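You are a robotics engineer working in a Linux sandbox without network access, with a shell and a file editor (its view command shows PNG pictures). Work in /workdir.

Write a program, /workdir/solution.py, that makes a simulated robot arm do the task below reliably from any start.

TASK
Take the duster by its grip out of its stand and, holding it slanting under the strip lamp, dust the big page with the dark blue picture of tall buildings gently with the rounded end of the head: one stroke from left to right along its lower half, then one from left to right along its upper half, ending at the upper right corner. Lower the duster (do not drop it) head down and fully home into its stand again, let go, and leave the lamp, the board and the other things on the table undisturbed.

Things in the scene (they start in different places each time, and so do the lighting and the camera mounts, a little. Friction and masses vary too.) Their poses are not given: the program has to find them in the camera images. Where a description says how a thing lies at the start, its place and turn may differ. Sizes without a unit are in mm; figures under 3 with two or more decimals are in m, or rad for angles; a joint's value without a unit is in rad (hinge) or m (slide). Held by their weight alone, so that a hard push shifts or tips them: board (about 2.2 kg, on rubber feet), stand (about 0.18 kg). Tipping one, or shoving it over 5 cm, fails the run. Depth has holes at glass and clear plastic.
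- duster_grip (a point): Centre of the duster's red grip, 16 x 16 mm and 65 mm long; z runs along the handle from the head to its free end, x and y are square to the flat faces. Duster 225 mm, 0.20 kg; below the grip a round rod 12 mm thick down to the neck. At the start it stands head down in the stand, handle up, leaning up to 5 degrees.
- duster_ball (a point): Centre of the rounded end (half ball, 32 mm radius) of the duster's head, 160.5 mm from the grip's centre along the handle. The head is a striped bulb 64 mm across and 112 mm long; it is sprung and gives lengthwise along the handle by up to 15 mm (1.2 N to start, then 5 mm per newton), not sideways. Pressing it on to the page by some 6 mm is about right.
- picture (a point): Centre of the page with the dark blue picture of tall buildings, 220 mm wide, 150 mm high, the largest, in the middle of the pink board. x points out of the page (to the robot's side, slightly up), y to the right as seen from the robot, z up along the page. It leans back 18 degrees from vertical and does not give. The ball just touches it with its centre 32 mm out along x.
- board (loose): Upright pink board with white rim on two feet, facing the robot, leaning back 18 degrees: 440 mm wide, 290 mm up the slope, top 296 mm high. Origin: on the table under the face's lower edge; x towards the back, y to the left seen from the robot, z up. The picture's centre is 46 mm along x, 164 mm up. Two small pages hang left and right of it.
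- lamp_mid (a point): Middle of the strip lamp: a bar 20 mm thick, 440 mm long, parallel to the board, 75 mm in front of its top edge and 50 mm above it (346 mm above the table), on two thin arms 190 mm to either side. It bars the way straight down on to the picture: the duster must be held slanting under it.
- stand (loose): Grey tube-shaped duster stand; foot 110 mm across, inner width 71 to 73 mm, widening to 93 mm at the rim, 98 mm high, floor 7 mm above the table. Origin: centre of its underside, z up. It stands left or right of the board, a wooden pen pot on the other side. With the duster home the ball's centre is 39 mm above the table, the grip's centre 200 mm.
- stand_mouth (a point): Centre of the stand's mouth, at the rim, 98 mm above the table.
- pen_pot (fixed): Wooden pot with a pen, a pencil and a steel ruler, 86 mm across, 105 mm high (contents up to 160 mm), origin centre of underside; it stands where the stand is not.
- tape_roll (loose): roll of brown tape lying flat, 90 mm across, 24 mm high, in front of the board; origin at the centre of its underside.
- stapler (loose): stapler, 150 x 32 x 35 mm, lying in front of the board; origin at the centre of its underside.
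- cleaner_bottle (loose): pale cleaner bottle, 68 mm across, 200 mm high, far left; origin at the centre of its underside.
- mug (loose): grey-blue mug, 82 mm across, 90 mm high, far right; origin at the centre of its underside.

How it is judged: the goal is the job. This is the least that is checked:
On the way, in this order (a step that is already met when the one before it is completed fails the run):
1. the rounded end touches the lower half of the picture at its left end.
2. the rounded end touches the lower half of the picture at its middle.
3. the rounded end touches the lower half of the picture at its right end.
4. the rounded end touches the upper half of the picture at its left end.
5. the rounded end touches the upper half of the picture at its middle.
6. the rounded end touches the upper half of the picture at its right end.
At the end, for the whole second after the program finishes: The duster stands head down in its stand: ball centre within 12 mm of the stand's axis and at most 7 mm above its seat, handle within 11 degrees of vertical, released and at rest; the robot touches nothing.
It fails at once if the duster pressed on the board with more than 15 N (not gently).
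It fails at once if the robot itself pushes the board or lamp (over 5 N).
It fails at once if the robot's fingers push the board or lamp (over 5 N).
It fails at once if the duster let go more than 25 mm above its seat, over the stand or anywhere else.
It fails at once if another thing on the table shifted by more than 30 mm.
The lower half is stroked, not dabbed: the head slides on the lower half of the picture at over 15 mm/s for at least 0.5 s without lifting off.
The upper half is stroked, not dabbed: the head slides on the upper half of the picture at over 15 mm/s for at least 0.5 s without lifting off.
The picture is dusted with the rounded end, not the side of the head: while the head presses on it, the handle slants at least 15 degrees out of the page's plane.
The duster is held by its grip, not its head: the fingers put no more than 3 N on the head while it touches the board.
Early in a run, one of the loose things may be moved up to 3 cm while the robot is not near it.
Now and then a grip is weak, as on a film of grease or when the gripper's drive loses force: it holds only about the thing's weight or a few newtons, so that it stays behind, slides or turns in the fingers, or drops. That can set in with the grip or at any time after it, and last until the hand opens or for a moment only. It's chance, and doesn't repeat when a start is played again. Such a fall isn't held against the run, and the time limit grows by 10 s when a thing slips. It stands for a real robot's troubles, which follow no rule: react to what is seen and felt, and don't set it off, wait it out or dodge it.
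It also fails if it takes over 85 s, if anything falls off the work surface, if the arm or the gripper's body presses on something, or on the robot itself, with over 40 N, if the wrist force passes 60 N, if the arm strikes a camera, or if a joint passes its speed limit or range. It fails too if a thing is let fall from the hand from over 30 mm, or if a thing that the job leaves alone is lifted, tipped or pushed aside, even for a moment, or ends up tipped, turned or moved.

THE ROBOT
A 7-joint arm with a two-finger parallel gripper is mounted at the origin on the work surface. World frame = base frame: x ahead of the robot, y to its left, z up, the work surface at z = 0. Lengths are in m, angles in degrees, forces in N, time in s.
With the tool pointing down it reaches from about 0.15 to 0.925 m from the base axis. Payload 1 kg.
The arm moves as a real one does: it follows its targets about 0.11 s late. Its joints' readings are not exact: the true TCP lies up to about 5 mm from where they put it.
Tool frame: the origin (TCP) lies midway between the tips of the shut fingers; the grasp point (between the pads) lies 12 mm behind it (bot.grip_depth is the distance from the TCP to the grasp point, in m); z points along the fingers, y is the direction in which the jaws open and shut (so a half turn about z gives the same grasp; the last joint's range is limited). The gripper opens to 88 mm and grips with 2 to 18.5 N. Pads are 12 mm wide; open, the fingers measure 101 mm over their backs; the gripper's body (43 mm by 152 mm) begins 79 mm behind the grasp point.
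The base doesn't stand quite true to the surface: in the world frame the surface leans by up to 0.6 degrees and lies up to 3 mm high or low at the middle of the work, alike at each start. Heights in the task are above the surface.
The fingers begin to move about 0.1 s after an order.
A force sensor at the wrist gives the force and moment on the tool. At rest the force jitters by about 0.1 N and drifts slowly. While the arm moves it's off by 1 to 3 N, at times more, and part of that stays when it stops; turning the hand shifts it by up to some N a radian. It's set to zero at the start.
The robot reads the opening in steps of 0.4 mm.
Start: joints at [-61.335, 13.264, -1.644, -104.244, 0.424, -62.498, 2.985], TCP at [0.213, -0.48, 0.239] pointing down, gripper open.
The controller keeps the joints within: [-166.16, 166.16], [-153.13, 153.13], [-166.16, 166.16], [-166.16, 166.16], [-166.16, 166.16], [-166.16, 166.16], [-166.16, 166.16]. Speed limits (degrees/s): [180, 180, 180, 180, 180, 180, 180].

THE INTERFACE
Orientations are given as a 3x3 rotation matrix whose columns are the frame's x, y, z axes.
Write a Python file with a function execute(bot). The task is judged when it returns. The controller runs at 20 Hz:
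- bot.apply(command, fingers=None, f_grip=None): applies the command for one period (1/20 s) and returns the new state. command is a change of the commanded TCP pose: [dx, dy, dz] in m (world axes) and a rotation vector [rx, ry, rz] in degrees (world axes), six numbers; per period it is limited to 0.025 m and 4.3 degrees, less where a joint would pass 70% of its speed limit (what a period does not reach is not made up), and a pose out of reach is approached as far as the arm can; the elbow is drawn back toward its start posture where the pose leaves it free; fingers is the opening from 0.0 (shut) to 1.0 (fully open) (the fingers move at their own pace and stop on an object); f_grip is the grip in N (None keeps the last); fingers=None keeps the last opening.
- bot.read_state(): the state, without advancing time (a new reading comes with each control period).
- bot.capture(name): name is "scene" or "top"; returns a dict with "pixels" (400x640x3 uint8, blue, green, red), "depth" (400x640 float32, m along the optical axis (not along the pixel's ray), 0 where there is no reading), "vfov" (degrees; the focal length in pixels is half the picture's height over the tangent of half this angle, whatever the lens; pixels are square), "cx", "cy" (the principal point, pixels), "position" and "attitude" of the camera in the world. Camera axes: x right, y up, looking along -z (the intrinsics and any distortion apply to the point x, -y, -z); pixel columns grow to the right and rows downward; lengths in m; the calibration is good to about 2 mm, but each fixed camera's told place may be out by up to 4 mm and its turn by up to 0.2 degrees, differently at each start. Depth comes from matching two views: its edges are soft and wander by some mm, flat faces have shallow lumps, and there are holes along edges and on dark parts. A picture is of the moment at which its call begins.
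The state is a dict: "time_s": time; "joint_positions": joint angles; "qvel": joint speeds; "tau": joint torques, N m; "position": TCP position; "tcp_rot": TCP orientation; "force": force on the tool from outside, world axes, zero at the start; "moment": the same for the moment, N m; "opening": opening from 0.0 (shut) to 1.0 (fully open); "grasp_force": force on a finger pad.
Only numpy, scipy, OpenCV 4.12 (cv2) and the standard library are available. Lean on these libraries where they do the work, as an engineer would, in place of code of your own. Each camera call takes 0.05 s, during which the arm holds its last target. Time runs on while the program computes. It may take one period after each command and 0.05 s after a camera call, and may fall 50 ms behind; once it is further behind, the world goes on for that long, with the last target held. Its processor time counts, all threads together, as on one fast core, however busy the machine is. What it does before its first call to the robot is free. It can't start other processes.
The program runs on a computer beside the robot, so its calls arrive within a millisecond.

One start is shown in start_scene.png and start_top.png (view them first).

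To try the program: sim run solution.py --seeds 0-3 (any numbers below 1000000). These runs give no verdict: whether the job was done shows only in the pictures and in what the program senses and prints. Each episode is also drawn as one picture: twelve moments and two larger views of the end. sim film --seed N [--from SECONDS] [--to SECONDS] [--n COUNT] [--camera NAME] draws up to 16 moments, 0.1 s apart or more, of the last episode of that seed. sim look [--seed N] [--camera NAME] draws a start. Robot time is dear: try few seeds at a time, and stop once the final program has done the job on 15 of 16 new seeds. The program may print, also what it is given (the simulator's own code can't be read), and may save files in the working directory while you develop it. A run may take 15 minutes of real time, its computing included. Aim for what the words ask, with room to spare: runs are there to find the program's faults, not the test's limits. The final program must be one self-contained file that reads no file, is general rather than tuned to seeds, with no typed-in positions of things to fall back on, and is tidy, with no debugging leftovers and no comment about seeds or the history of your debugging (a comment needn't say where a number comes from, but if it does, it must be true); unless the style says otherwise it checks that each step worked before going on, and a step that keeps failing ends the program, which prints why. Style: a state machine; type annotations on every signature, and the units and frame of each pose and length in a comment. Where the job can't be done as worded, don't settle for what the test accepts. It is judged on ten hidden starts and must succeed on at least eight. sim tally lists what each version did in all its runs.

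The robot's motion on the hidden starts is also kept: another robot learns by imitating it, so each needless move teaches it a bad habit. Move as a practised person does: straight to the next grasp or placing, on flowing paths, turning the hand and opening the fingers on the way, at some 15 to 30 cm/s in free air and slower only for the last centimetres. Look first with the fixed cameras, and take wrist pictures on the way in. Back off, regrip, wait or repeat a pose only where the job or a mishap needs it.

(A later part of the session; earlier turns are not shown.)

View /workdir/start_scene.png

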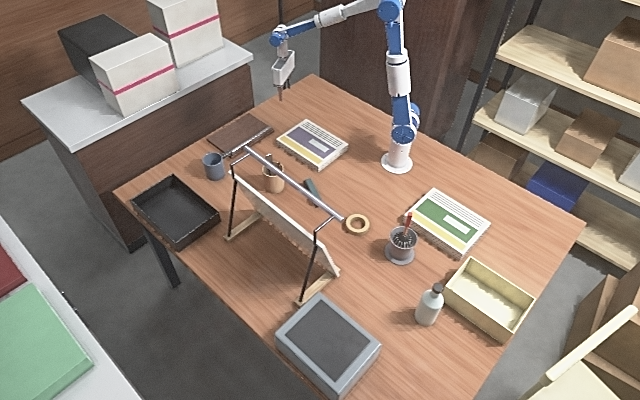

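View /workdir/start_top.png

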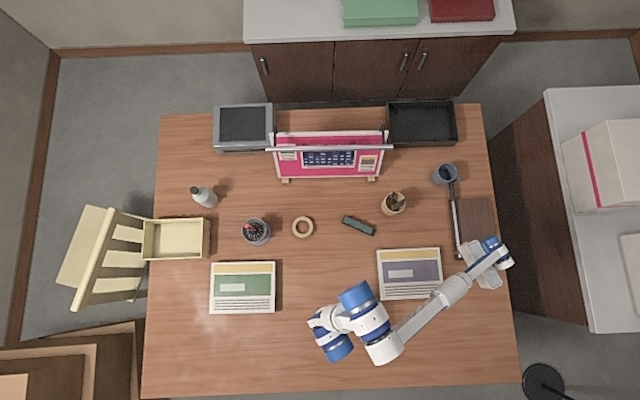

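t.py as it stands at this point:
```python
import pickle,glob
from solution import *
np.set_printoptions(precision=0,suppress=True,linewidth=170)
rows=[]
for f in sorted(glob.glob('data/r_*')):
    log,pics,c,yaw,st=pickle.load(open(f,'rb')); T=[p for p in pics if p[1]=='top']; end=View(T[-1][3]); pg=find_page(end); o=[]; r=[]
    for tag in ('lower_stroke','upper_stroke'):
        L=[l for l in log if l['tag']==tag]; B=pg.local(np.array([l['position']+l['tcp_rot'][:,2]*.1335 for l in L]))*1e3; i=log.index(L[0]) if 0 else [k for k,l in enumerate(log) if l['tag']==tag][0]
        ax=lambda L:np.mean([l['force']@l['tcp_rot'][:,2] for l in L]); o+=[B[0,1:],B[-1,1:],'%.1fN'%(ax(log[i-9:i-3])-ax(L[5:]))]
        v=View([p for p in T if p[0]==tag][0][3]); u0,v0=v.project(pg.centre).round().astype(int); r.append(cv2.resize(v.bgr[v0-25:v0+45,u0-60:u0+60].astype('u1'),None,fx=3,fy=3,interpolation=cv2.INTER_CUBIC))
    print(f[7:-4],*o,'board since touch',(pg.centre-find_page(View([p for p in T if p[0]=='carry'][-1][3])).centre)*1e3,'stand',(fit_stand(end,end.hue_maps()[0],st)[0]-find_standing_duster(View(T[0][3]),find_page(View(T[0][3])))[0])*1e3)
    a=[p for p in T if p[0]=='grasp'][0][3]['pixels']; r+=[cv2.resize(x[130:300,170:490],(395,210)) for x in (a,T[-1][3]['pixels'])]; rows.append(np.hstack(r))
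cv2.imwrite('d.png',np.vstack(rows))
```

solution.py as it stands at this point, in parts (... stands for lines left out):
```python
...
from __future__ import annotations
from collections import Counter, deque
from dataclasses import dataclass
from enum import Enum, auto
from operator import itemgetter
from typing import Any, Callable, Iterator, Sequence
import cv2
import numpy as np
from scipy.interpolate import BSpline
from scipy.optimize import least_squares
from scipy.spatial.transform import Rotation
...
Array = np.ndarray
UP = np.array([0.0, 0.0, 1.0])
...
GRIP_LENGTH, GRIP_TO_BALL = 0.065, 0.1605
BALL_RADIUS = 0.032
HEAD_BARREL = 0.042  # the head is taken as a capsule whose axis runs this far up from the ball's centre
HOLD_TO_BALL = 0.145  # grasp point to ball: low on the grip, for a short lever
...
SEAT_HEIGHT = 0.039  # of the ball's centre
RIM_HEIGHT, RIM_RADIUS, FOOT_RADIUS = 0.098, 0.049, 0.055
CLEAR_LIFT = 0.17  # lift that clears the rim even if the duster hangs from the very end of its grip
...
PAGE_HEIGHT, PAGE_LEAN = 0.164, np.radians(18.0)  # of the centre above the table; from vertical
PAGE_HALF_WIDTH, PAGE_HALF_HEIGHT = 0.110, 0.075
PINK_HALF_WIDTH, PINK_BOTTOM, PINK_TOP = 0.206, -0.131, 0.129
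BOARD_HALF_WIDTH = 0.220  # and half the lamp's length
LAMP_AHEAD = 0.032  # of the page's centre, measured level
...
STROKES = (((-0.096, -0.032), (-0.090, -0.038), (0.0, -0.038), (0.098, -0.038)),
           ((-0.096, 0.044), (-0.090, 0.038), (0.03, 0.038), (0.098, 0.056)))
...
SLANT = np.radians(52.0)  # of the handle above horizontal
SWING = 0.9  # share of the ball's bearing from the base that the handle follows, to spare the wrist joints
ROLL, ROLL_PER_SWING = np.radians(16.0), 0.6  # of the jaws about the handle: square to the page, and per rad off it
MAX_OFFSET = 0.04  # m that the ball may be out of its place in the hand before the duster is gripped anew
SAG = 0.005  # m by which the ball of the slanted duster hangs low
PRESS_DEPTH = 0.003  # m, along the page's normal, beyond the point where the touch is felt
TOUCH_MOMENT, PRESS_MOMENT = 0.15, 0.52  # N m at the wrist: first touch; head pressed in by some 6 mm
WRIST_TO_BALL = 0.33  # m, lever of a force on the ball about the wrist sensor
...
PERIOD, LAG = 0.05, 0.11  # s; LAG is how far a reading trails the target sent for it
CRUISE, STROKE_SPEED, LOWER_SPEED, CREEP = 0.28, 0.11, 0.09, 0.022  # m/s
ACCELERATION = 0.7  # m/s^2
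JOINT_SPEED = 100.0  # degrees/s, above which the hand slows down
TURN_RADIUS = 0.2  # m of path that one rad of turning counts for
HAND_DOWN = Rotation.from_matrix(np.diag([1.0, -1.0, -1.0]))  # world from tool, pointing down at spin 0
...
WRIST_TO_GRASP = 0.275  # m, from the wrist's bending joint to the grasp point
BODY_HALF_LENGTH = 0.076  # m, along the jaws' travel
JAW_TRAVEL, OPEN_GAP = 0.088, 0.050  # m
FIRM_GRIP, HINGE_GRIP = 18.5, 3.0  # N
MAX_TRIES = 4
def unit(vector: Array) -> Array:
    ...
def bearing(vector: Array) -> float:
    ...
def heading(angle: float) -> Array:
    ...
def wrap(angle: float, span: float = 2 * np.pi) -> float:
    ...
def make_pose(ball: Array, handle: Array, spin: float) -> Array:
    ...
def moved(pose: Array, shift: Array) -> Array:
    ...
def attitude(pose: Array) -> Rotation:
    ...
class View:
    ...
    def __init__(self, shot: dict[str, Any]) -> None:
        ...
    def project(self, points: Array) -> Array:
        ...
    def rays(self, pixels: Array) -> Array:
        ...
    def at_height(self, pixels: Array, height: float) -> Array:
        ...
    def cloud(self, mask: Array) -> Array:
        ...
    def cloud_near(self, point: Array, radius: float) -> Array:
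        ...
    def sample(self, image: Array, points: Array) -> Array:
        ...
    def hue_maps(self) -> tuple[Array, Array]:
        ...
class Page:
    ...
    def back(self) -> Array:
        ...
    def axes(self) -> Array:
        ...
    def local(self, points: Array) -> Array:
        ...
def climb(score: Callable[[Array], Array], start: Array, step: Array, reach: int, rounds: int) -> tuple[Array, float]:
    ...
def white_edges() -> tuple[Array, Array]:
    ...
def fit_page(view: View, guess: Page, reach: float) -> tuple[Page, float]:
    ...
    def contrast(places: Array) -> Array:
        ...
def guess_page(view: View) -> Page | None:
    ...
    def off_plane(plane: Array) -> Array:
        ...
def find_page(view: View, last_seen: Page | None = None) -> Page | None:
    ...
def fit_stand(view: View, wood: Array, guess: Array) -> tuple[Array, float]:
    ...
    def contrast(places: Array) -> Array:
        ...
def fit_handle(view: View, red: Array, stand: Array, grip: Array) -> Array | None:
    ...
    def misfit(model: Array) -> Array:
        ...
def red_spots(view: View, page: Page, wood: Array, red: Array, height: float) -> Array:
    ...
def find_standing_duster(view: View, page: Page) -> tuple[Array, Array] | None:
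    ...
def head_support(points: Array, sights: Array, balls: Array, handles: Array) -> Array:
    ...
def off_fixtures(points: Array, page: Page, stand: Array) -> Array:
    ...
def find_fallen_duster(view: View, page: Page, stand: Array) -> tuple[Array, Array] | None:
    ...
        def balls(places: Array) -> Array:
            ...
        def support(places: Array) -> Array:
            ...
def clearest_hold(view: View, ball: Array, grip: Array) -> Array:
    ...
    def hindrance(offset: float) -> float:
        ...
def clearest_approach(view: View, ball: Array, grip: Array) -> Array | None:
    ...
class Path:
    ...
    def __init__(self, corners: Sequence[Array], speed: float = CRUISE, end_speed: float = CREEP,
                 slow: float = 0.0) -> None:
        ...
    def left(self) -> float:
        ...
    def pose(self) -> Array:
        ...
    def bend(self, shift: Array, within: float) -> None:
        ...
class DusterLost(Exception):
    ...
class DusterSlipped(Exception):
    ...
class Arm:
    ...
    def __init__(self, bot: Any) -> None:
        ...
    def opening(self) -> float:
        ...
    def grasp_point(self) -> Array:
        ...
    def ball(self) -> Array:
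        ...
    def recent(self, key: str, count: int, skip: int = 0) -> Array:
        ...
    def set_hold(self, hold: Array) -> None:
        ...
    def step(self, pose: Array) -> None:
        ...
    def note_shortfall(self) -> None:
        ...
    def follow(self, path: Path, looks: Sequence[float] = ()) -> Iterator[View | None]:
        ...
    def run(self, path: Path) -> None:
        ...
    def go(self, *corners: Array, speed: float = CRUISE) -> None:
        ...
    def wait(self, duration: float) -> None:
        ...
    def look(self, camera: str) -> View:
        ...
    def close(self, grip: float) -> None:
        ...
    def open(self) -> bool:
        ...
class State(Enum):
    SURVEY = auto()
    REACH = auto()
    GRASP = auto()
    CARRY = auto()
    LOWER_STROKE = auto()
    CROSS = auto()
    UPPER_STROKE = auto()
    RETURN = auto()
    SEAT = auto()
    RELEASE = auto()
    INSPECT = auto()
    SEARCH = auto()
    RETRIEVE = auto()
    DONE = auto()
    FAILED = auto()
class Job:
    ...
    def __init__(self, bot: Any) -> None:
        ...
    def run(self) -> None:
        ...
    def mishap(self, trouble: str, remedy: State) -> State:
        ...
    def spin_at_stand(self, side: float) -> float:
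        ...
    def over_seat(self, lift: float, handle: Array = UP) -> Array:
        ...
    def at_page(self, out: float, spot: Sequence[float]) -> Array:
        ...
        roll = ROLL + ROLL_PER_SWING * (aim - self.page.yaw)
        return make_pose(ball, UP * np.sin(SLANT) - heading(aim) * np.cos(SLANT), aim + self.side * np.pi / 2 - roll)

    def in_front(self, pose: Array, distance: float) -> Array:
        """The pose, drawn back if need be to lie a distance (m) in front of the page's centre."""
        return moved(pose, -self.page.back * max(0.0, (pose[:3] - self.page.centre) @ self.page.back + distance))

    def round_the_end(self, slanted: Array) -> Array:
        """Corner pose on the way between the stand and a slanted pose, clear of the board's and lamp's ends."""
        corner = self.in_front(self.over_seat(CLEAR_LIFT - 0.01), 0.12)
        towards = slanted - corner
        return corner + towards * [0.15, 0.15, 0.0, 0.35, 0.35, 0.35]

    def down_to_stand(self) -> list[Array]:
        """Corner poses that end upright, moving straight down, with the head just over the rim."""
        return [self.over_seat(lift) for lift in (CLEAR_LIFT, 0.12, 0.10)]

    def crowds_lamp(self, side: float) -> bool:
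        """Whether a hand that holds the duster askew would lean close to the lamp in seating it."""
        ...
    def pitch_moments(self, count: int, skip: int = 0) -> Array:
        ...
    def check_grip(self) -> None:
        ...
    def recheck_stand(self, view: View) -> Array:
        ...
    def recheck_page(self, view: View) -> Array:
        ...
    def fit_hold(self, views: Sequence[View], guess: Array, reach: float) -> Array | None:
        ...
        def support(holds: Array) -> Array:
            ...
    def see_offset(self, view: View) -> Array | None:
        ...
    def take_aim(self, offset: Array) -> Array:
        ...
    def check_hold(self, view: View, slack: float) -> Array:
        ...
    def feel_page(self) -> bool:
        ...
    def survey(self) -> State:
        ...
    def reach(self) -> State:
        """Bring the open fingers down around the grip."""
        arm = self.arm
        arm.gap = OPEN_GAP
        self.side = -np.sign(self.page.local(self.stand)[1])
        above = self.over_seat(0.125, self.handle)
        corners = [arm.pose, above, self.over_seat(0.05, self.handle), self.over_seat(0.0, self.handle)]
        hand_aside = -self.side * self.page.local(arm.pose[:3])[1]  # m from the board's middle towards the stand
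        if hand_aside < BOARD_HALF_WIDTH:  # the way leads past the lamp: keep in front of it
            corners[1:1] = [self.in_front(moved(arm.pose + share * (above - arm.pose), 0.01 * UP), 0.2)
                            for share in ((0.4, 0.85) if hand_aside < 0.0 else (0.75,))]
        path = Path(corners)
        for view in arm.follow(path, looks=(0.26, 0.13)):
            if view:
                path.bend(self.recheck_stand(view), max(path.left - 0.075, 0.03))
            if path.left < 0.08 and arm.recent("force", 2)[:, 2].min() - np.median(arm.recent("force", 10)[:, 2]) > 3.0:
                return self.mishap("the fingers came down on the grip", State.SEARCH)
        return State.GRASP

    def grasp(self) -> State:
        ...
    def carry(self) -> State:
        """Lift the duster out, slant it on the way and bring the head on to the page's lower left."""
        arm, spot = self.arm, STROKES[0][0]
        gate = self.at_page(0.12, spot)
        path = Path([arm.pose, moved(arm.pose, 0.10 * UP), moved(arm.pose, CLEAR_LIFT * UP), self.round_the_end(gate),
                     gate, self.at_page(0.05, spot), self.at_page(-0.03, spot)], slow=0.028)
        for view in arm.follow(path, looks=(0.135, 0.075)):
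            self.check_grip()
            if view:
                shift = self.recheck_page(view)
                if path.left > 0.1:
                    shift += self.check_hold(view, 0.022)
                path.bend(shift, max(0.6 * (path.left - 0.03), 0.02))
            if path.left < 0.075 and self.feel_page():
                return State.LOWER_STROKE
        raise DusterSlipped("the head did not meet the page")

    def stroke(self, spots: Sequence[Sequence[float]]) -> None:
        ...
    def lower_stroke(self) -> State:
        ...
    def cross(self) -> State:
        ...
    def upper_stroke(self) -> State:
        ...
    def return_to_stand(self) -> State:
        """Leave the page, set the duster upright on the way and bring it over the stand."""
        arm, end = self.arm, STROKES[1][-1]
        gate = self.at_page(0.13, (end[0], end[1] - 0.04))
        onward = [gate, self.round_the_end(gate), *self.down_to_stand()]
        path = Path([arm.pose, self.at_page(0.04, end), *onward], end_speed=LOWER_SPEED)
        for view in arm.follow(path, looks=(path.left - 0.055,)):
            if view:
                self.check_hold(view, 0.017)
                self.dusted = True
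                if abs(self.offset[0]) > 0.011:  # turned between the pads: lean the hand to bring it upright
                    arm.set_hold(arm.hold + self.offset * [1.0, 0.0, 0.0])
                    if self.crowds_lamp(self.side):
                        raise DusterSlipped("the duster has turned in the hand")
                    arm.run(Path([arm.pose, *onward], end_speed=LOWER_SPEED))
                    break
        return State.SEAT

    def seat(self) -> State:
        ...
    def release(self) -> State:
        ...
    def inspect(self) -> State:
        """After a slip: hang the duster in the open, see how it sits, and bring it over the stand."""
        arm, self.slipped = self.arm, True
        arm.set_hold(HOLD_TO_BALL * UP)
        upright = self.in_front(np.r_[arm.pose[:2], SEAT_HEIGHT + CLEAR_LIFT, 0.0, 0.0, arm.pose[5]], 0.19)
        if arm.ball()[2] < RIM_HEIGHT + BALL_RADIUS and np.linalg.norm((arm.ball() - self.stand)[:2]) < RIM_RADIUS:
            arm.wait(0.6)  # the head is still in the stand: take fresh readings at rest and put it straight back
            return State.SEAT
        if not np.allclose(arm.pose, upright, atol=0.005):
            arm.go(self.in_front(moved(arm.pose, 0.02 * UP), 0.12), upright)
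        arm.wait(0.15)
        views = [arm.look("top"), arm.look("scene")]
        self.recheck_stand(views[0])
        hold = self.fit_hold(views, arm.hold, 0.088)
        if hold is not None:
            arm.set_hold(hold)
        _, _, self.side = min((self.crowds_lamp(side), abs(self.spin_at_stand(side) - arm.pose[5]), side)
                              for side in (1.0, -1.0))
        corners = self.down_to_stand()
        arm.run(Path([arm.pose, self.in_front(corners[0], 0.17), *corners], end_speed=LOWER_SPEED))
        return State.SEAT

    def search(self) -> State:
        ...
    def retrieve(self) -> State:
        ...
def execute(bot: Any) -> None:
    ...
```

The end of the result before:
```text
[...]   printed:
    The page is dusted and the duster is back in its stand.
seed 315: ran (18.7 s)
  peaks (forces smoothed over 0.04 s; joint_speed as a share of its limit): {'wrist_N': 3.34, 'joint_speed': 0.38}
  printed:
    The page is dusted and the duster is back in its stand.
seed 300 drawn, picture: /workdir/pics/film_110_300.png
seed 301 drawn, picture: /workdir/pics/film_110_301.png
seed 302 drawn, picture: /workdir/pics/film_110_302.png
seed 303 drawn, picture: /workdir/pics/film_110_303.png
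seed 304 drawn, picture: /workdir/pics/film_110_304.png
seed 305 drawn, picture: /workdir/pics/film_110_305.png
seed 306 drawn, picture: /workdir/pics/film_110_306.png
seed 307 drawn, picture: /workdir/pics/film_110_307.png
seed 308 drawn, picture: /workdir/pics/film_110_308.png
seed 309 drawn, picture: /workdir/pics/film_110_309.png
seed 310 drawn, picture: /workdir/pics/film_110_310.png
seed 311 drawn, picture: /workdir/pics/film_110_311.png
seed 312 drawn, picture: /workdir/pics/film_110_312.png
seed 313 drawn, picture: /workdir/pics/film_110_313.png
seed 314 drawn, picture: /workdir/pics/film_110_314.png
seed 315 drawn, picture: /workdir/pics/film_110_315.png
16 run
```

```bash
cd /workdir; rm data/r_*; python3 mk.py; sim run dev.py --seeds 311 | grep -v drawn; cat > t.py <<'E'
import pickle,glob
from solution import *
np.set_printoptions(precision=3,suppress=True,linewidth=170)
log,pics,c,yaw,st=pickle.load(open(glob.glob('data/r_*')[0],'rb')); v=View(pics[0][3]); pg=find_page(v); s0,h=find_standing_duster(v,pg); print(s0,h,st); r=[]
for tag,n,s,shot in pics[:4]:
    v=View(shot); f=fit_stand(v,v.hue_maps()[0],s0); print(tag,s['time_s'],f,s['position'])
    u0,v0=v.project(s0+.11*UP).round().astype(int)-40; im=cv2.resize(v.bgr[v0:v0+80,u0:u0+80].astype('u1'),None,fx=5,fy=5,interpolation=cv2.INTER_CUBIC)
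    a=np.linspace(0,6.28,24); ring=np.c_[np.cos(a),np.sin(a),0*a]
    for q in np.vstack([f[0]+ring*.049+.098*UP,f[0]+ring*.055]): cv2.circle(im,((v.project(q)-[u0,v0]+.5)*5).astype(int).tolist(),1,(0,255,0),-1)
    r.append(im)
cv2.imwrite('d.png',np.hstack(r))
for l in log:
    if 4<l['time_s']<4.8: print(round(l['time_s'],2),l['position'],l['force'])
E
python3 t.py
```

View /workdir/d.png

```text
seed 311: ran (26.75 s)
  peaks (forces smoothed over 0.04 s; joint_speed as a share of its limit): {'wrist_N': 53.92, 'joint_speed': 0.39}
  printed:
    4.4 s: the fingers came down on the grip; going to SEARCH.
    The page is dusted and the duster is back in its stand.
    key 54_36 fault None lean 0.5 | page@search [32. 72.  0.] | gap 20.7 | page@carry [-4. -9.  0.] | hold [-3. -6. -3.] | touch -3.8 | hold [20. -2. -5.] | LAG [ -5. -22.   0.] | hold [17. -5. -1.] | STAND@cross [ -6. -10.   0.] | touch -9.2 | hold [23. -1. -9.] | hold [17. -5. -3.] | seat [ 1.9 -1.3  1.7] | clear lamp -0.017 grasp board -0.006 release qmax [ 61.  34.  25. 141.  28.  85.  56.]
1 run
[0.543 0.359 0.   ] [ 0.009 -0.003  1.   ] [0.567 0.395 0.   ]
survey 0.0 (array([0.543, 0.359, 0.   ]), 0.29798731207847595) [ 0.212 -0.48   0.238]
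reach 3.65 (array([0.545, 0.36 , 0.   ]), 0.12415624409914017) [0.401 0.267 0.299]
reach 4.1 (array([0.559, 0.399, 0.   ]), 0.21251341700553894) [0.497 0.332 0.295]
search 7.65 (array([0.571, 0.399, 0.   ]), 0.24605277180671692) [ 0.324 -0.074  0.298]
4.05 [0.486 0.325 0.297] [-8.961 -3.467  6.222]
4.1 [0.497 0.332 0.295] [-11.394  -4.45    9.645]
4.2 [0.519 0.347 0.288] [-9.456 -3.109  7.843]
4.25 [0.526 0.352 0.285] [-10.585  -4.471  11.463]
4.3 [0.532 0.357 0.28 ] [-10.891  -2.618  13.525]
4.35 [0.538 0.36  0.28 ] [-18.491  -6.807  34.611]
4.4 [0.543 0.365 0.279] [-17.989  -5.767  40.513]
4.45 [0.545 0.368 0.277] [-11.346   0.222  31.056]
4.5 [0.546 0.369 0.275] [-19.568  -4.619  48.133]
4.55 [0.546 0.368 0.274] [-19.691  -4.669  46.216]
4.6 [0.546 0.368 0.275] [-25.226  -5.291  59.78 ]
4.65 [0.545 0.367 0.276] [-20.913  -3.288  47.008]
4.7 [0.545 0.367 0.278] [-18.128  -2.988  40.099]
4.75 [0.543 0.364 0.28 ] [-17.495  -5.102  32.645]
```

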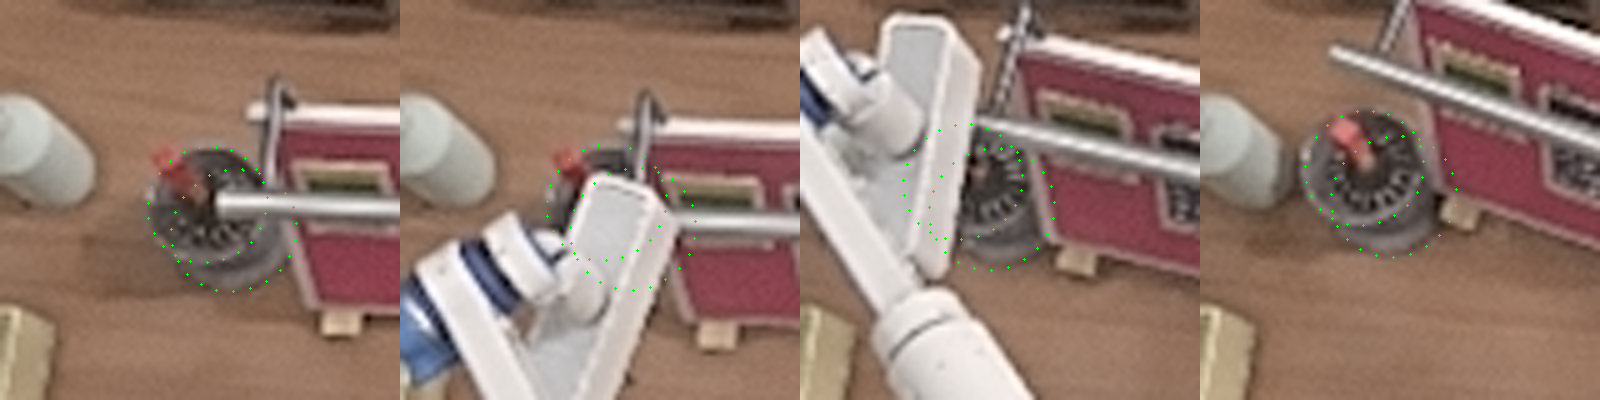

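```bash
cd /workdir; cat > t.py <<'E'
import pickle,glob
from solution import *
np.set_printoptions(precision=3,suppress=True,linewidth=170)
log,pics,c,yaw,st=pickle.load(open(glob.glob('data/r_*')[0],'rb')); v=View(pics[0][3]); p0=find_page(v); s0,h=find_standing_duster(v,p0); pickle.dump(pics[0][3],open('data/st/311.pkl','wb'))
E=np.c_[p0.back,-p0.axes[:,1],UP]
for tag,n,s,shot in pics[:3]:
    pg=find_page(View(shot),p0); print(pg.centre,np.degrees(pg.yaw),(s0-pg.centre)@E)
pg=find_page(View(pics[1][3]),p0)
for l in log:
    if 3.3<l['time_s']<4.1: print(round(l['time_s'],2),(l['position']-pg.centre*[1,1,0])@E,l['tcp_rot'][:,1]@E,l['force'])
E
python3 t.py
```

```text
[0.53  0.064 0.164] 2.8067215851243064 [ 0.027  0.294 -0.164]
[0.518 0.083 0.164] 2.924106956347273 [ 0.038  0.274 -0.164]
[0.544 0.119 0.164] -7.6398846773484035 [ 0.01   0.241 -0.164]
3.35 [-0.155  0.131  0.297] [ 0.889 -0.458 -0.006] [-1.43  -0.596  1.028]
3.4 [-0.149  0.142  0.297] [ 0.905 -0.426 -0.005] [-2.078  0.455  0.102]
3.45 [-0.142  0.152  0.298] [ 0.919 -0.395 -0.005] [-1.332 -0.708 -0.135]
3.5 [-0.135  0.162  0.298] [ 0.931 -0.364 -0.006] [-1.143 -1.294 -1.941]
3.55 [-0.127  0.171  0.299] [ 0.943 -0.334 -0.006] [-1.002  1.011 -1.046]
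3.6 [-0.118  0.18   0.299] [ 0.952 -0.305 -0.006] [ 0.269  0.571 -0.479]
3.65 [-0.108  0.189  0.299] [ 0.961 -0.277 -0.006] [0.527 0.998 0.486]
3.75 [-0.087  0.205  0.299] [ 0.974 -0.228 -0.006] [ 0.235 -0.209  1.02 ]
3.8 [-0.077  0.211  0.299] [ 0.978 -0.206 -0.007] [-0.868 -1.794  0.374]
3.85 [-0.068  0.215  0.299] [ 0.982 -0.186 -0.013] [-8.191 -9.94   4.738]
3.9 [-0.055  0.222  0.299] [ 0.986 -0.164 -0.01 ] [-5.08  -6.631  3.749]
3.95 [-0.044  0.229  0.299] [ 0.99  -0.142 -0.011] [-9.849 -8.544  8.014]
4.0 [-0.032  0.236  0.298] [ 0.993 -0.121 -0.011] [-11.369  -5.961   8.109]
4.05 [-0.02   0.243  0.297] [ 0.995 -0.099 -0.01 ] [-8.961 -3.467  6.222]
```

```bash
cd /workdir; cp solution.py old_solution.py; python3 - <<'E'
s=open('solution.py').read()
def rep(a,b):
    global s
    assert s.count(a)==1,a
    s=s.replace(a,b)
def between(a,b,new):
    global s
    i=s.index(a); j=s.index(b,i); s=s[:i]+new+s[j:]
between("    def round_the_end(","    def down_to_stand",'''    def round_the_end(self, at_stand: Array, other: Array, distance: float) -> Array:
        """Corner pose, a distance (m) in front of the page, between a pose over the stand and another one.

        It cuts the corner if the stand is well in front of the board, and swings wide if it is beside the lamp.
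        """
        beside = np.clip(((self.stand - self.page.centre) @ self.page.back + 0.2) / 0.1, 0.0, 1.0)
        aside = self.page.local(self.stand)[1]
        wide = np.clip(BOARD_HALF_WIDTH + 0.13 - abs(aside), 0.0, 0.05) * np.sign(aside) * self.page.axes[:, 1]
        corner = at_stand + (1.0 - beside) * (other - at_stand) * [0.15, 0.15, 0.0, 0.35, 0.35, 0.15]
        return self.in_front(moved(corner, beside * wide), distance)

''')
rep("self.round_the_end(gate),\n                     gate, self.at_page(0.05, spot), self.at_page(-0.03, spot)], slow=0.028)","corner, gate,\n                     self.at_page(0.05, spot), self.at_page(-0.03, spot)], slow=0.028)")
rep("        gate = self.at_page(0.12, spot)\n","        gate = self.at_page(0.12, spot)\n        corner = self.round_the_end(self.over_seat(CLEAR_LIFT - 0.01), gate, 0.14)\n")
rep("onward = [gate, self.round_the_end(gate), *","onward = [gate, self.round_the_end(self.over_seat(CLEAR_LIFT), gate, 0.14), *")
rep("arm.run(Path([arm.pose, self.in_front(corners[0], 0.17), *corners]","arm.run(Path([arm.pose, self.round_the_end(corners[0], arm.pose, 0.19), *corners]")
between("        if hand_aside < BOARD_HALF_WIDTH:","        path = Path(corners)",'''        if hand_aside < BOARD_HALF_WIDTH + 0.1:  # the way leads past the lamp: keep in front of it
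            corners.insert(1, self.round_the_end(above, arm.pose, 0.22))
        if hand_aside < 0.0:
            corners.insert(1, self.in_front(moved(0.6 * arm.pose + 0.4 * above, 0.01 * UP), 0.22))
''')
rep('''            if path.left < 0.08 and arm.recent("force", 2)[:, 2].min() - np.median(arm.recent("force", 10)[:, 2]) > 3.0:
                return self.mishap("the fingers came down on the grip", State.SEARCH)
''','''            push = arm.recent("force", 2) - np.median(arm.recent("force", 12), 0)
            if path.left < 0.08 and push[:, 2].min() > 3.0:
                return self.mishap("the fingers came down on the grip", State.SEARCH)
            if np.linalg.norm(push, axis=1).min() > 7.0:
                return self.mishap("the hand ran into something on its way to the duster", State.FAILED)
''')
open('solution.py','w').write(s)
E
cat > stress.py <<'E'
import sys,importlib
src=open('sweep.py').read().replace('solution',sys.argv[1]); exec(src[:src.index('real=[]')]); FORCE=0
g=lambda *a:np.stack(np.meshgrid(*a),-1).reshape(-1,3)
BODY=g([-.0215,.0215],np.linspace(-.076,.076,9),[-.09,-.11,-.13,-.15,-.17]); 
FING=lambda w:g([-.008,.008],[-w,0,w],np.linspace(-.09,0,7))
def room(X,r,pg,face):
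    E=np.c_[pg.back,-pg.axes[:,1],UP]; Q=(X-pg.centre)@E; L=pg.local(X); e=(abs(Q[...,1])-.22).clip(0)
    lamp=np.hypot((np.hypot(Q[...,0]+.032,Q[...,2]-.182)-.01).clip(0),e)-r
    arms=np.sqrt((abs(Q[...,0]-.02)-.052).clip(0)**2+(abs(Q[...,1])-.19)**2+(Q[...,2]-.182)**2)-r-.005
    brd=np.sqrt((abs(L[...,0]+.006)-.006).clip(0)**2+e**2+(abs(L[...,2]+.005)-.145).clip(0)**2)-r
    return np.minimum(np.minimum(lamp,arms).min(-1),np.where(face,1,brd.min(-1)))
def free(pg,st):
    u=(st-pg.centre)@pg.back; l=abs((st-pg.centre)@pg.axes[:,1])
    return np.hypot(max(-.075-u,0),max(l-.22,0))>.055
def run(seed):
    r=np.random.default_rng(seed)
    while 1:
        pg=Page(np.array([r.uniform(.49,.69),r.uniform(-.14,.14),.164]),r.uniform(-.14,.14)); st=np.array([r.uniform(.32,.59),r.choice([-1,1])*r.uniform(.22,.46),0])
        a=r.uniform(0,6.28); p2=Page(pg.centre+.03*heading(a),pg.yaw); l=abs(pg.local(st)[1])
        if free(pg,st) and free(p2,st) and l>.14 and (seed%2 or l<.32): break
    b=Bot(); j=J(b); j.page=pg; j.stand=st; j.handle=UP; o=[]
    for n in 'reach carry lower_stroke cross upper_stroke return_to_stand seat'.split():
        k=len(b.h)
        if n=='seat': j.arm.go(j.over_seat(0))
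        else: getattr(j,n)()
        j.page=p2; F=[fk(q)[:2] for q in b.h[k:]]; P=np.array([f[0] for f in F]); R=np.array([f[1] for f in F])
        H=np.vstack([BODY,FING(.032 if n=='reach' else .017)]); rr=np.zeros(len(H)); ex=[(-.2,.035),(-.287,.075)]+([] if n=='reach' else [(.02,.008),(.04,.008),(.06,.012),(.09,.032),(.1335,.032)])
        H=np.vstack([H,[(0,0,z) for z,_ in ex]]); rr=np.r_[rr,[x for _,x in ex]]; X=P[:,None]+H@R.transpose(0,2,1)
        face=(abs(p2.local(X[:,-1])[:,1])<.125)&(n!='reach'); o.append(room(X,rr,p2,face).min()*1e3)
    Q=np.degrees(b.h); return np.r_[o,abs(Q).max(0)[[3,6]],abs(np.diff(Q,axis=0)).max()*20,(st-p2.centre)@p2.back*1e3,p2.local(st)[1]*1e3,b.t]
with Pool(4) as p: o=np.array(p.map(run,range(300)))
print('reach carry lo cross up ret seat q4 q7 vmax u lat t'); print(o.min(0),o.max(0),o.mean(0),sep='\n'); m=o[:,:7].min(1); print('<5mm',(m<5).sum(),'<15',(m<15).sum()); print(o[np.argsort(m)[:8]]); print(o[np.argsort(-o[:,9])[:3]])
E
export OMP_NUM_THREADS=1 OPENBLAS_NUM_THREADS=1; python3 stress.py old_solution; python3 stress.py solution
```

```text
reach carry lo cross up ret seat q4 q7 vmax u lat t
[   3.   27.   45.   24.   15.   17.   28.  125.   51.   49. -446. -555.   14.]
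[433.  67.  63.  34.  26.  29. 435. 148. 154. 140. 126. 574.  19.]
[ 121.   60.   59.   31.   23.   26.  137.  138.   95.   73. -170.   -4.   16.]
<5mm 1 <15 3
[[   3.   27.   57.   29.   25.   25.   28.  141.   56.   65.    6. -279.   18.]
 [  41.   36.   45.   31.   15.   17.   37.  143.  100.   75.   -6.  290.   15.]
 [  42.   42.   46.   31.   15.   18.   59.  141.  101.   69. -117.  284.   14.]
 [  39.   65.   46.   32.   15.   18.  153.  147.   81.   64.  125. -394.   19.]
 [  86.   65.   49.   32.   17.   19.   88.  145.  102.  115. -205.  179.   14.]
 [ 114.   65.   49.   32.   17.   19.  117.  142.  102.   79. -231.  270.   14.]
 [ 170.   65.   51.   32.   18.   20.  173.  140.  105.   82. -290.  163.   14.]
 [  33.   33.   51.   32.   18.   21.   65.  141.  106.   87. -155.  229.   14.]]
[[ 433.   64.   63.   32.   25.   28.  435.  130.  147.  140. -446.  526.   16.]
 [  78.   66.   51.   32.   18.   21.   68.  141.  118.  121. -178.  126.   14.]
 [  41.   41.   56.   33.   20.   23.   62.  145.  114.  120. -146.  204.   14.]]
reach carry lo cross up ret seat q4 q7 vmax u lat t
[  28.   27.   45.   24.   15.   17.   28.  125.   51.   49. -446. -555.   14.]
[433.  67.  63.  33.  26.  29. 435. 148. 154. 141. 126. 574.  20.]
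[ 127.   60.   59.   31.   23.   26.  137.  138.   95.   73. -170.   -4.   16.]
<5mm 0 <15 2
[[  40.   38.   45.   31.   15.   17.   37.  144.  100.   75.   -6.  290.   16.]
 [  78.   65.   46.   32.   15.   17.  153.  147.   81.   65.  125. -394.   20.]
 [  42.   42.   46.   31.   15.   18.   59.  141.  101.   65. -117.  284.   15.]
 [  86.   66.   49.   32.   17.   19.   88.  145.  102.  114. -205.  179.   14.]
 [ 114.   65.   49.   32.   17.   19.  117.  142.  102.   82. -231.  270.   14.]
 [ 170.   65.   50.   32.   17.   20.  173.  140.  104.   82. -290.  163.   14.]
 [  33.   33.   51.   32.   17.   20.   64.  141.  106.   87. -155.  229.   14.]
 [  50.   50.   51.   31.   18.   21.   53.  133.  118.  100. -151.  164.   15.]]
[[ 433.   64.   63.   32.   25.   28.  435.  130.  147.  141. -446.  526.   16.]
 [  78.   66.   51.   32.   18.   21.   68.  141.  118.  121. -178.  126.   14.]
 [  41.   41.   55.   33.   20.   23.   61.  145.  115.  120. -146.  204.   15.]]
```

```bash
cd /workdir; export OMP_NUM_THREADS=1 OPENBLAS_NUM_THREADS=1; sed 's/l>.14 and (seed%2 or l<.32)/.14<l<.305 and (st-pg.centre)@pg.back>(-.15 if seed%2 else 0)/; s/range(300)/range(120)/' stress.py > stress2.py; python3 stress2.py old_solution | sed -n '1,2p;5p'; python3 stress2.py solution | head -10; python3 clr.py | tail -2; rm data/r_*; python3 mk.py; sim run dev.py --seeds 311 | grep -v drawn; sim run dev.py --seeds 0 | grep -v drawn
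```

```text
reach carry lo cross up ret seat q4 q7 vmax u lat t
[   0.    2.   47.   26.   15.   14.   22.  125.   50.   55. -170. -332.   14.]
<5mm 10 <15 16
reach carry lo cross up ret seat q4 q7 vmax u lat t
[  26.   22.   46.   26.   15.   18.   22.  125.   49.   56. -170. -332.   14.]
[ 97.  67.  63.  33.  25.  28.  98. 148. 136. 120. 122. 328.  20.]
[ 60.  52.  58.  31.  23.  26.  57. 141.  93.  72. -31. -20.  17.]
<5mm 0 <15 0
[[  29.   29.   46.   32.   15.   18.   29.  146.   99.  103.  -47.  282.   16.]
 [  55.   54.   49.   32.   17.   19.   55.  145.  102.   95. -153.  267.   14.]
 [  70.   67.   49.   32.   17.   20.   76.  148.   77.   73.   98. -316.   19.]
 [  67.   65.   50.   32.   17.   20.   67.  139.  105.   77. -137.  306.   15.]
 [  37.   37.   51.   32.   18.   21.   37.  146.  103.   77.   97.  280.   16.]
lamp board things q4 q7 qvel | pot edge u lat | page
[   8.   12.   45.  134.   57.   54. -326. -456.  492.  -90.] [ 26. 126. 250. 148. 134. 126. 300. 305. 689. 133.]
seed 311: ran (22.65 s)
  peaks (forces smoothed over 0.04 s; joint_speed as a share of its limit): {'wrist_N': 3.7, 'joint_speed': 0.32}
  printed:
    The page is dusted and the duster is back in its stand.
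    key 54_36 fault None lean 0.5 | page@grasp [-12.  19.   0.] | gap 20.3 | hold [-3.  1.  1.] | touch -3.7 | hold [-0. -2. -3.] | hold [-3. -0. -0.] | touch -3.9 | hold [ 1.  1. -3.] | hold [-2. -3. -3.] | seat [ 0.6  0.2 -2.5] | clear lamp 0.020 reach board 0.021 carry qmax [ 61.  36.  28. 143.  22.  78.  60.]
1 run
seed 0: ran (19.65 s)
  peaks (forces smoothed over 0.04 s; joint_speed as a share of its limit): {'wrist_N': 3.55, 'joint_speed': 0.4}
  printed:
    The page is dusted and the duster is back in its stand.
    key 56_-44 fault None lean 0.7 | gap 15.8 | page@carry [  3. -17.   0.] | hold [7. 0. 1.] | touch -2.9 | hold [1. 4. 1.] | hold [3. 3. 1.] | touch -3.0 | hold [ 6.  1. -1.] | hold [0. 2. 7.] | seat [ 0.5 -1.3 -1.2] | clear lamp 0.031 return_to_stand board 0.033 carry qmax [ 61.  35.  24. 140.  19.  82. 113.]
1 run
```

```bash
cd /workdir; awk 'length>120' solution.py; sim run solution.py --seeds 400-415 | grep -v -e drawn -e printed: | paste -sd' ' | sed 's/seed /\nseed /g; s/peaks ([^)]*)//g' ; python3 - <<'E'
import cv2,glob,numpy as np
ims=[]
for k in range(400,416):
    im=cv2.imread(glob.glob(f'pics/film_*_{k}.png')[0]); t=im[675:]; x=np.hstack([t[80:340,90:490],t[60:320,700:1080]]); cv2.putText(x,str(k),(4,20),0,.7,(0,255,255),2); ims.append(x)
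for j in (0,1): cv2.imwrite(f'end{j}.png',np.vstack([np.hstack(ims[i:i+2]) for i in range(8*j,8*j+8,2)]))
E
```

View /workdir/end0.png

View /workdir/end1.png

```text

seed 400: ran (17.85 s)   : {'wrist_N': 3.63, 'joint_speed': 0.33}     The page is dusted and the duster is back in its stand. 
seed 401: ran (22.3 s)   : {'wrist_N': 3.55, 'joint_speed': 0.3}     The page is dusted and the duster is back in its stand. 
seed 402: ran (22.95 s)   : {'wrist_N': 3.74, 'joint_speed': 0.31}     The page is dusted and the duster is back in its stand. 
seed 403: ran (22.2 s)   : {'wrist_N': 3.53, 'joint_speed': 0.25}     The page is dusted and the duster is back in its stand. 
seed 404: ran (21.35 s)   : {'wrist_N': 3.64, 'joint_speed': 0.28}     The page is dusted and the duster is back in its stand. 
seed 405: ran (21.85 s)   : {'wrist_N': 3.39, 'joint_speed': 0.27}     The page is dusted and the duster is back in its stand. 
seed 406: ran (21.15 s)   : {'wrist_N': 3.43, 'joint_speed': 0.27}     The page is dusted and the duster is back in its stand. 
seed 407: ran (21.25 s)   : {'wrist_N': 3.81, 'joint_speed': 0.29}     The page is dusted and the duster is back in its stand. 
seed 408: ran (19.2 s)   : {'wrist_N': 3.99, 'joint_speed': 0.36}     The page is dusted and the duster is back in its stand. 
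seed 409: ran (18.35 s)   : {'wrist_N': 4.19, 'joint_speed': 0.41}     The page is dusted and the duster is back in its stand. 
seed 410: ran (20.15 s)   : {'wrist_N': 3.51, 'joint_speed': 0.37}     The page is dusted and the duster is back in its stand. 
seed 411: ran (19.85 s)   : {'wrist_N': 3.4, 'joint_speed': 0.38}     The page is dusted and the duster is back in its stand. 
seed 412: ran (19.8 s)   : {'wrist_N': 3.68, 'joint_speed': 0.39}     The page is dusted and the duster is back in its stand. 
seed 413: ran (18.5 s)   : {'wrist_N': 4.15, 'joint_speed': 0.38}     The page is dusted and the duster is back in its stand. 
seed 414: ran (21.05 s)   : {'wrist_N': 3.5, 'joint_speed': 0.29}     The page is dusted and the duster is back in its stand. 
seed 415: ran (19.7 s)   : {'wrist_N': 3.68, 'joint_speed': 0.38}     The page is dusted and the duster is back in its stand. 16 run
```

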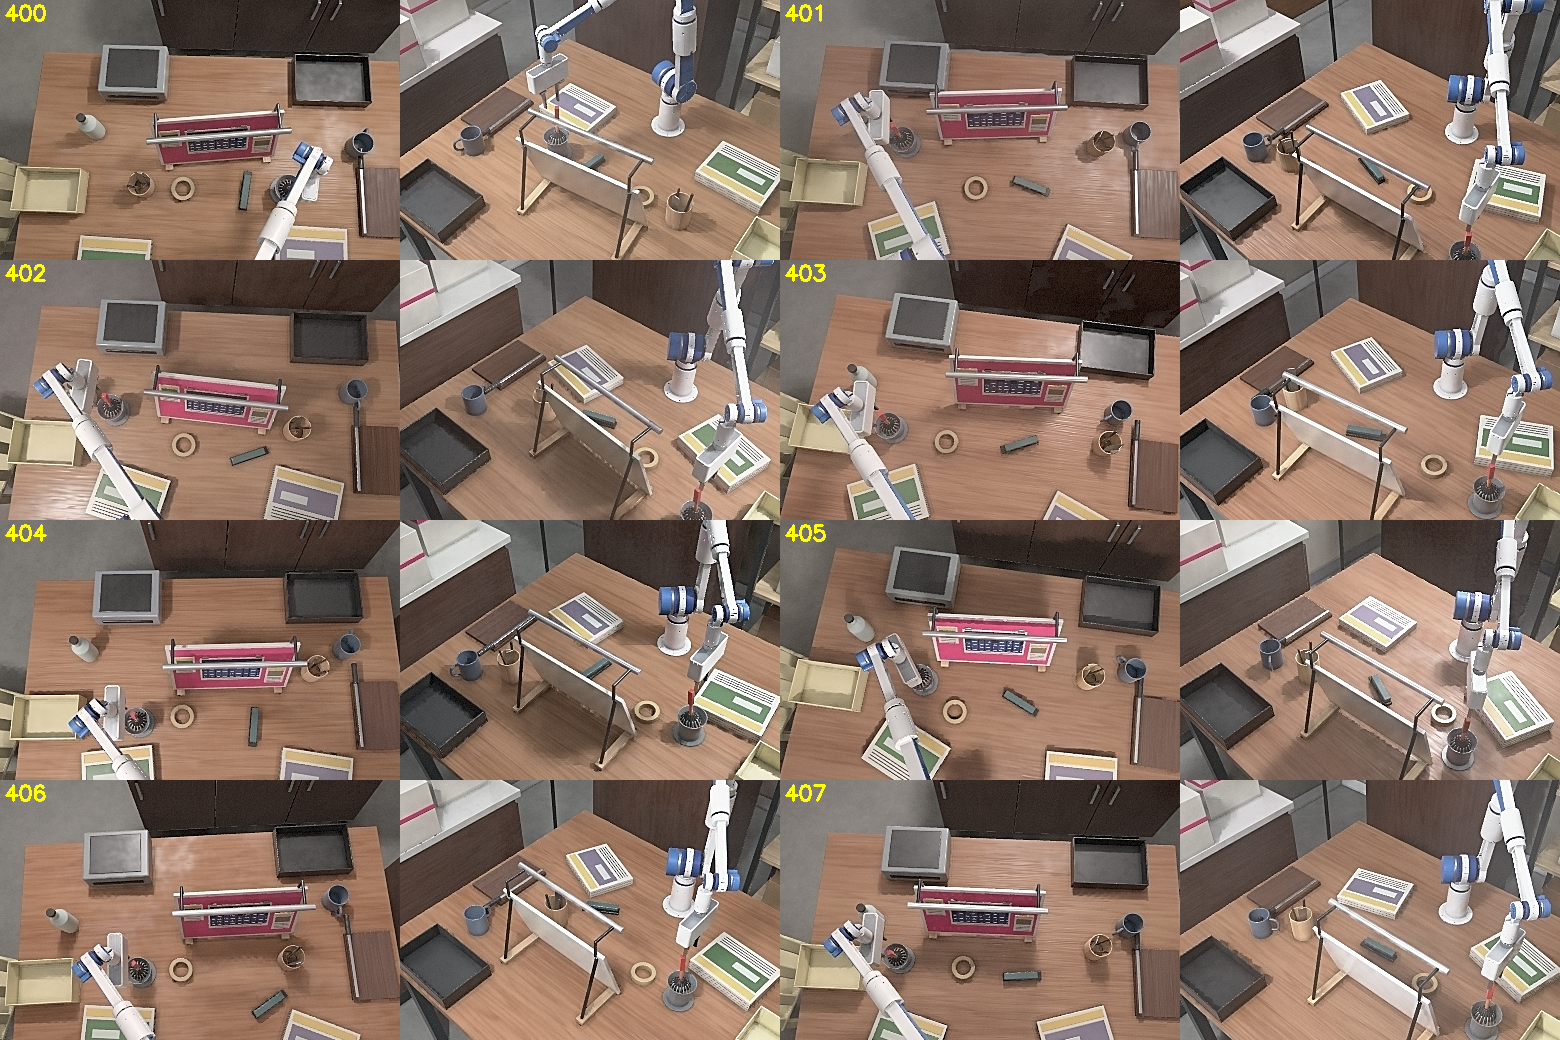

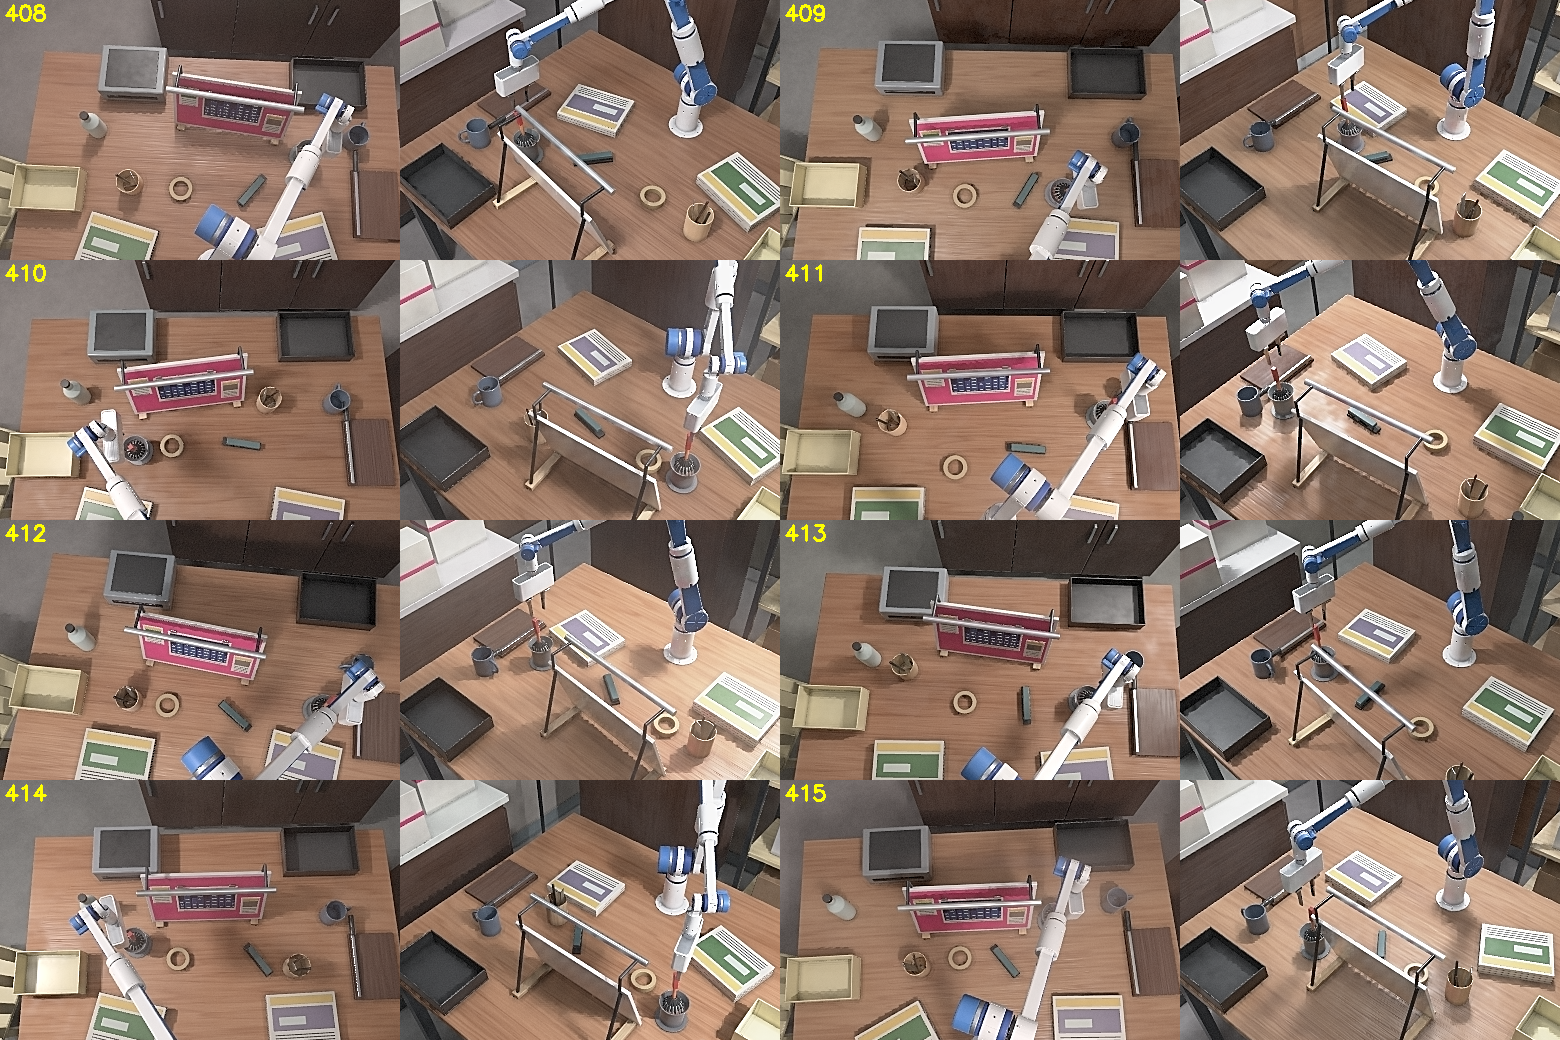

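```bash
cd /workdir; mkdir -p dev && mv clr.py dev.py dv.py ex1.py ex2.py kin.py mk.py mot.py old_solution.py per.py pl.py plot.py probe.py stress*.py sweep.py t.py d.png p.png pL.png pR.png top.png scene.png end?.png data dev/; rm -rf __pycache__; ls; sim tally | tail -12
```

```text
dev
pics
solution.py
start_scene.png
start_top.png
version 6, dev.py: 4 runs, on seeds 3-6; peak wrist force 40 N, highest fall 128 mm, largest shift of a thing to be left alone 37 mm
version 7, dev.py: 4 runs, on seeds 3-6; peak wrist force 21 N, highest fall 128 mm, largest shift of a thing to be left alone 36 mm
version 8, dev.py: 8 runs, on seeds 10-17; peak wrist force 4 N, highest fall 0 mm, largest shift of a thing to be left alone 0 mm
version 9, dev.py: 8 runs, on seeds 15-22; peak wrist force 4 N, highest fall 0 mm, largest shift of a thing to be left alone 0 mm
version 10, probe.py: 32 runs, on seeds 100-131; peak wrist force 0 N, highest fall 0 mm, largest shift of a thing to be left alone 0 mm
version 11, dev.py: 5 runs, on seeds 3-7; peak wrist force 6 N, highest fall 127 mm, largest shift of a thing to be left alone 3 mm
version 12, dev.py: 4 runs, on seeds 3,6,18-19; peak wrist force 4 N, highest fall 0 mm, largest shift of a thing to be left alone 0 mm
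version 13, dev.py: 6 runs, on seeds 200-205; peak wrist force 5 N, highest fall 0 mm, largest shift of a thing to be left alone 0 mm
version 14, dev.py: 3 runs, on seeds 19,200,311; peak wrist force 54 N, highest fall 2 mm, largest shift of a thing to be left alone 0 mm
version 15, solution.py: 16 runs, on seeds 300-315; peak wrist force 54 N, highest fall 2 mm, largest shift of a thing to be left alone 0 mm
version 16, dev.py: 2 runs, on seeds 0,311; peak wrist force 4 N, highest fall 0 mm, largest shift of a thing to be left alone 0 mm
version 17, solution.py as it stands: 16 runs, on seeds 400-415; peak wrist force 4 N, highest fall 0 mm, largest shift of a thing to be left alone 0 mm
```

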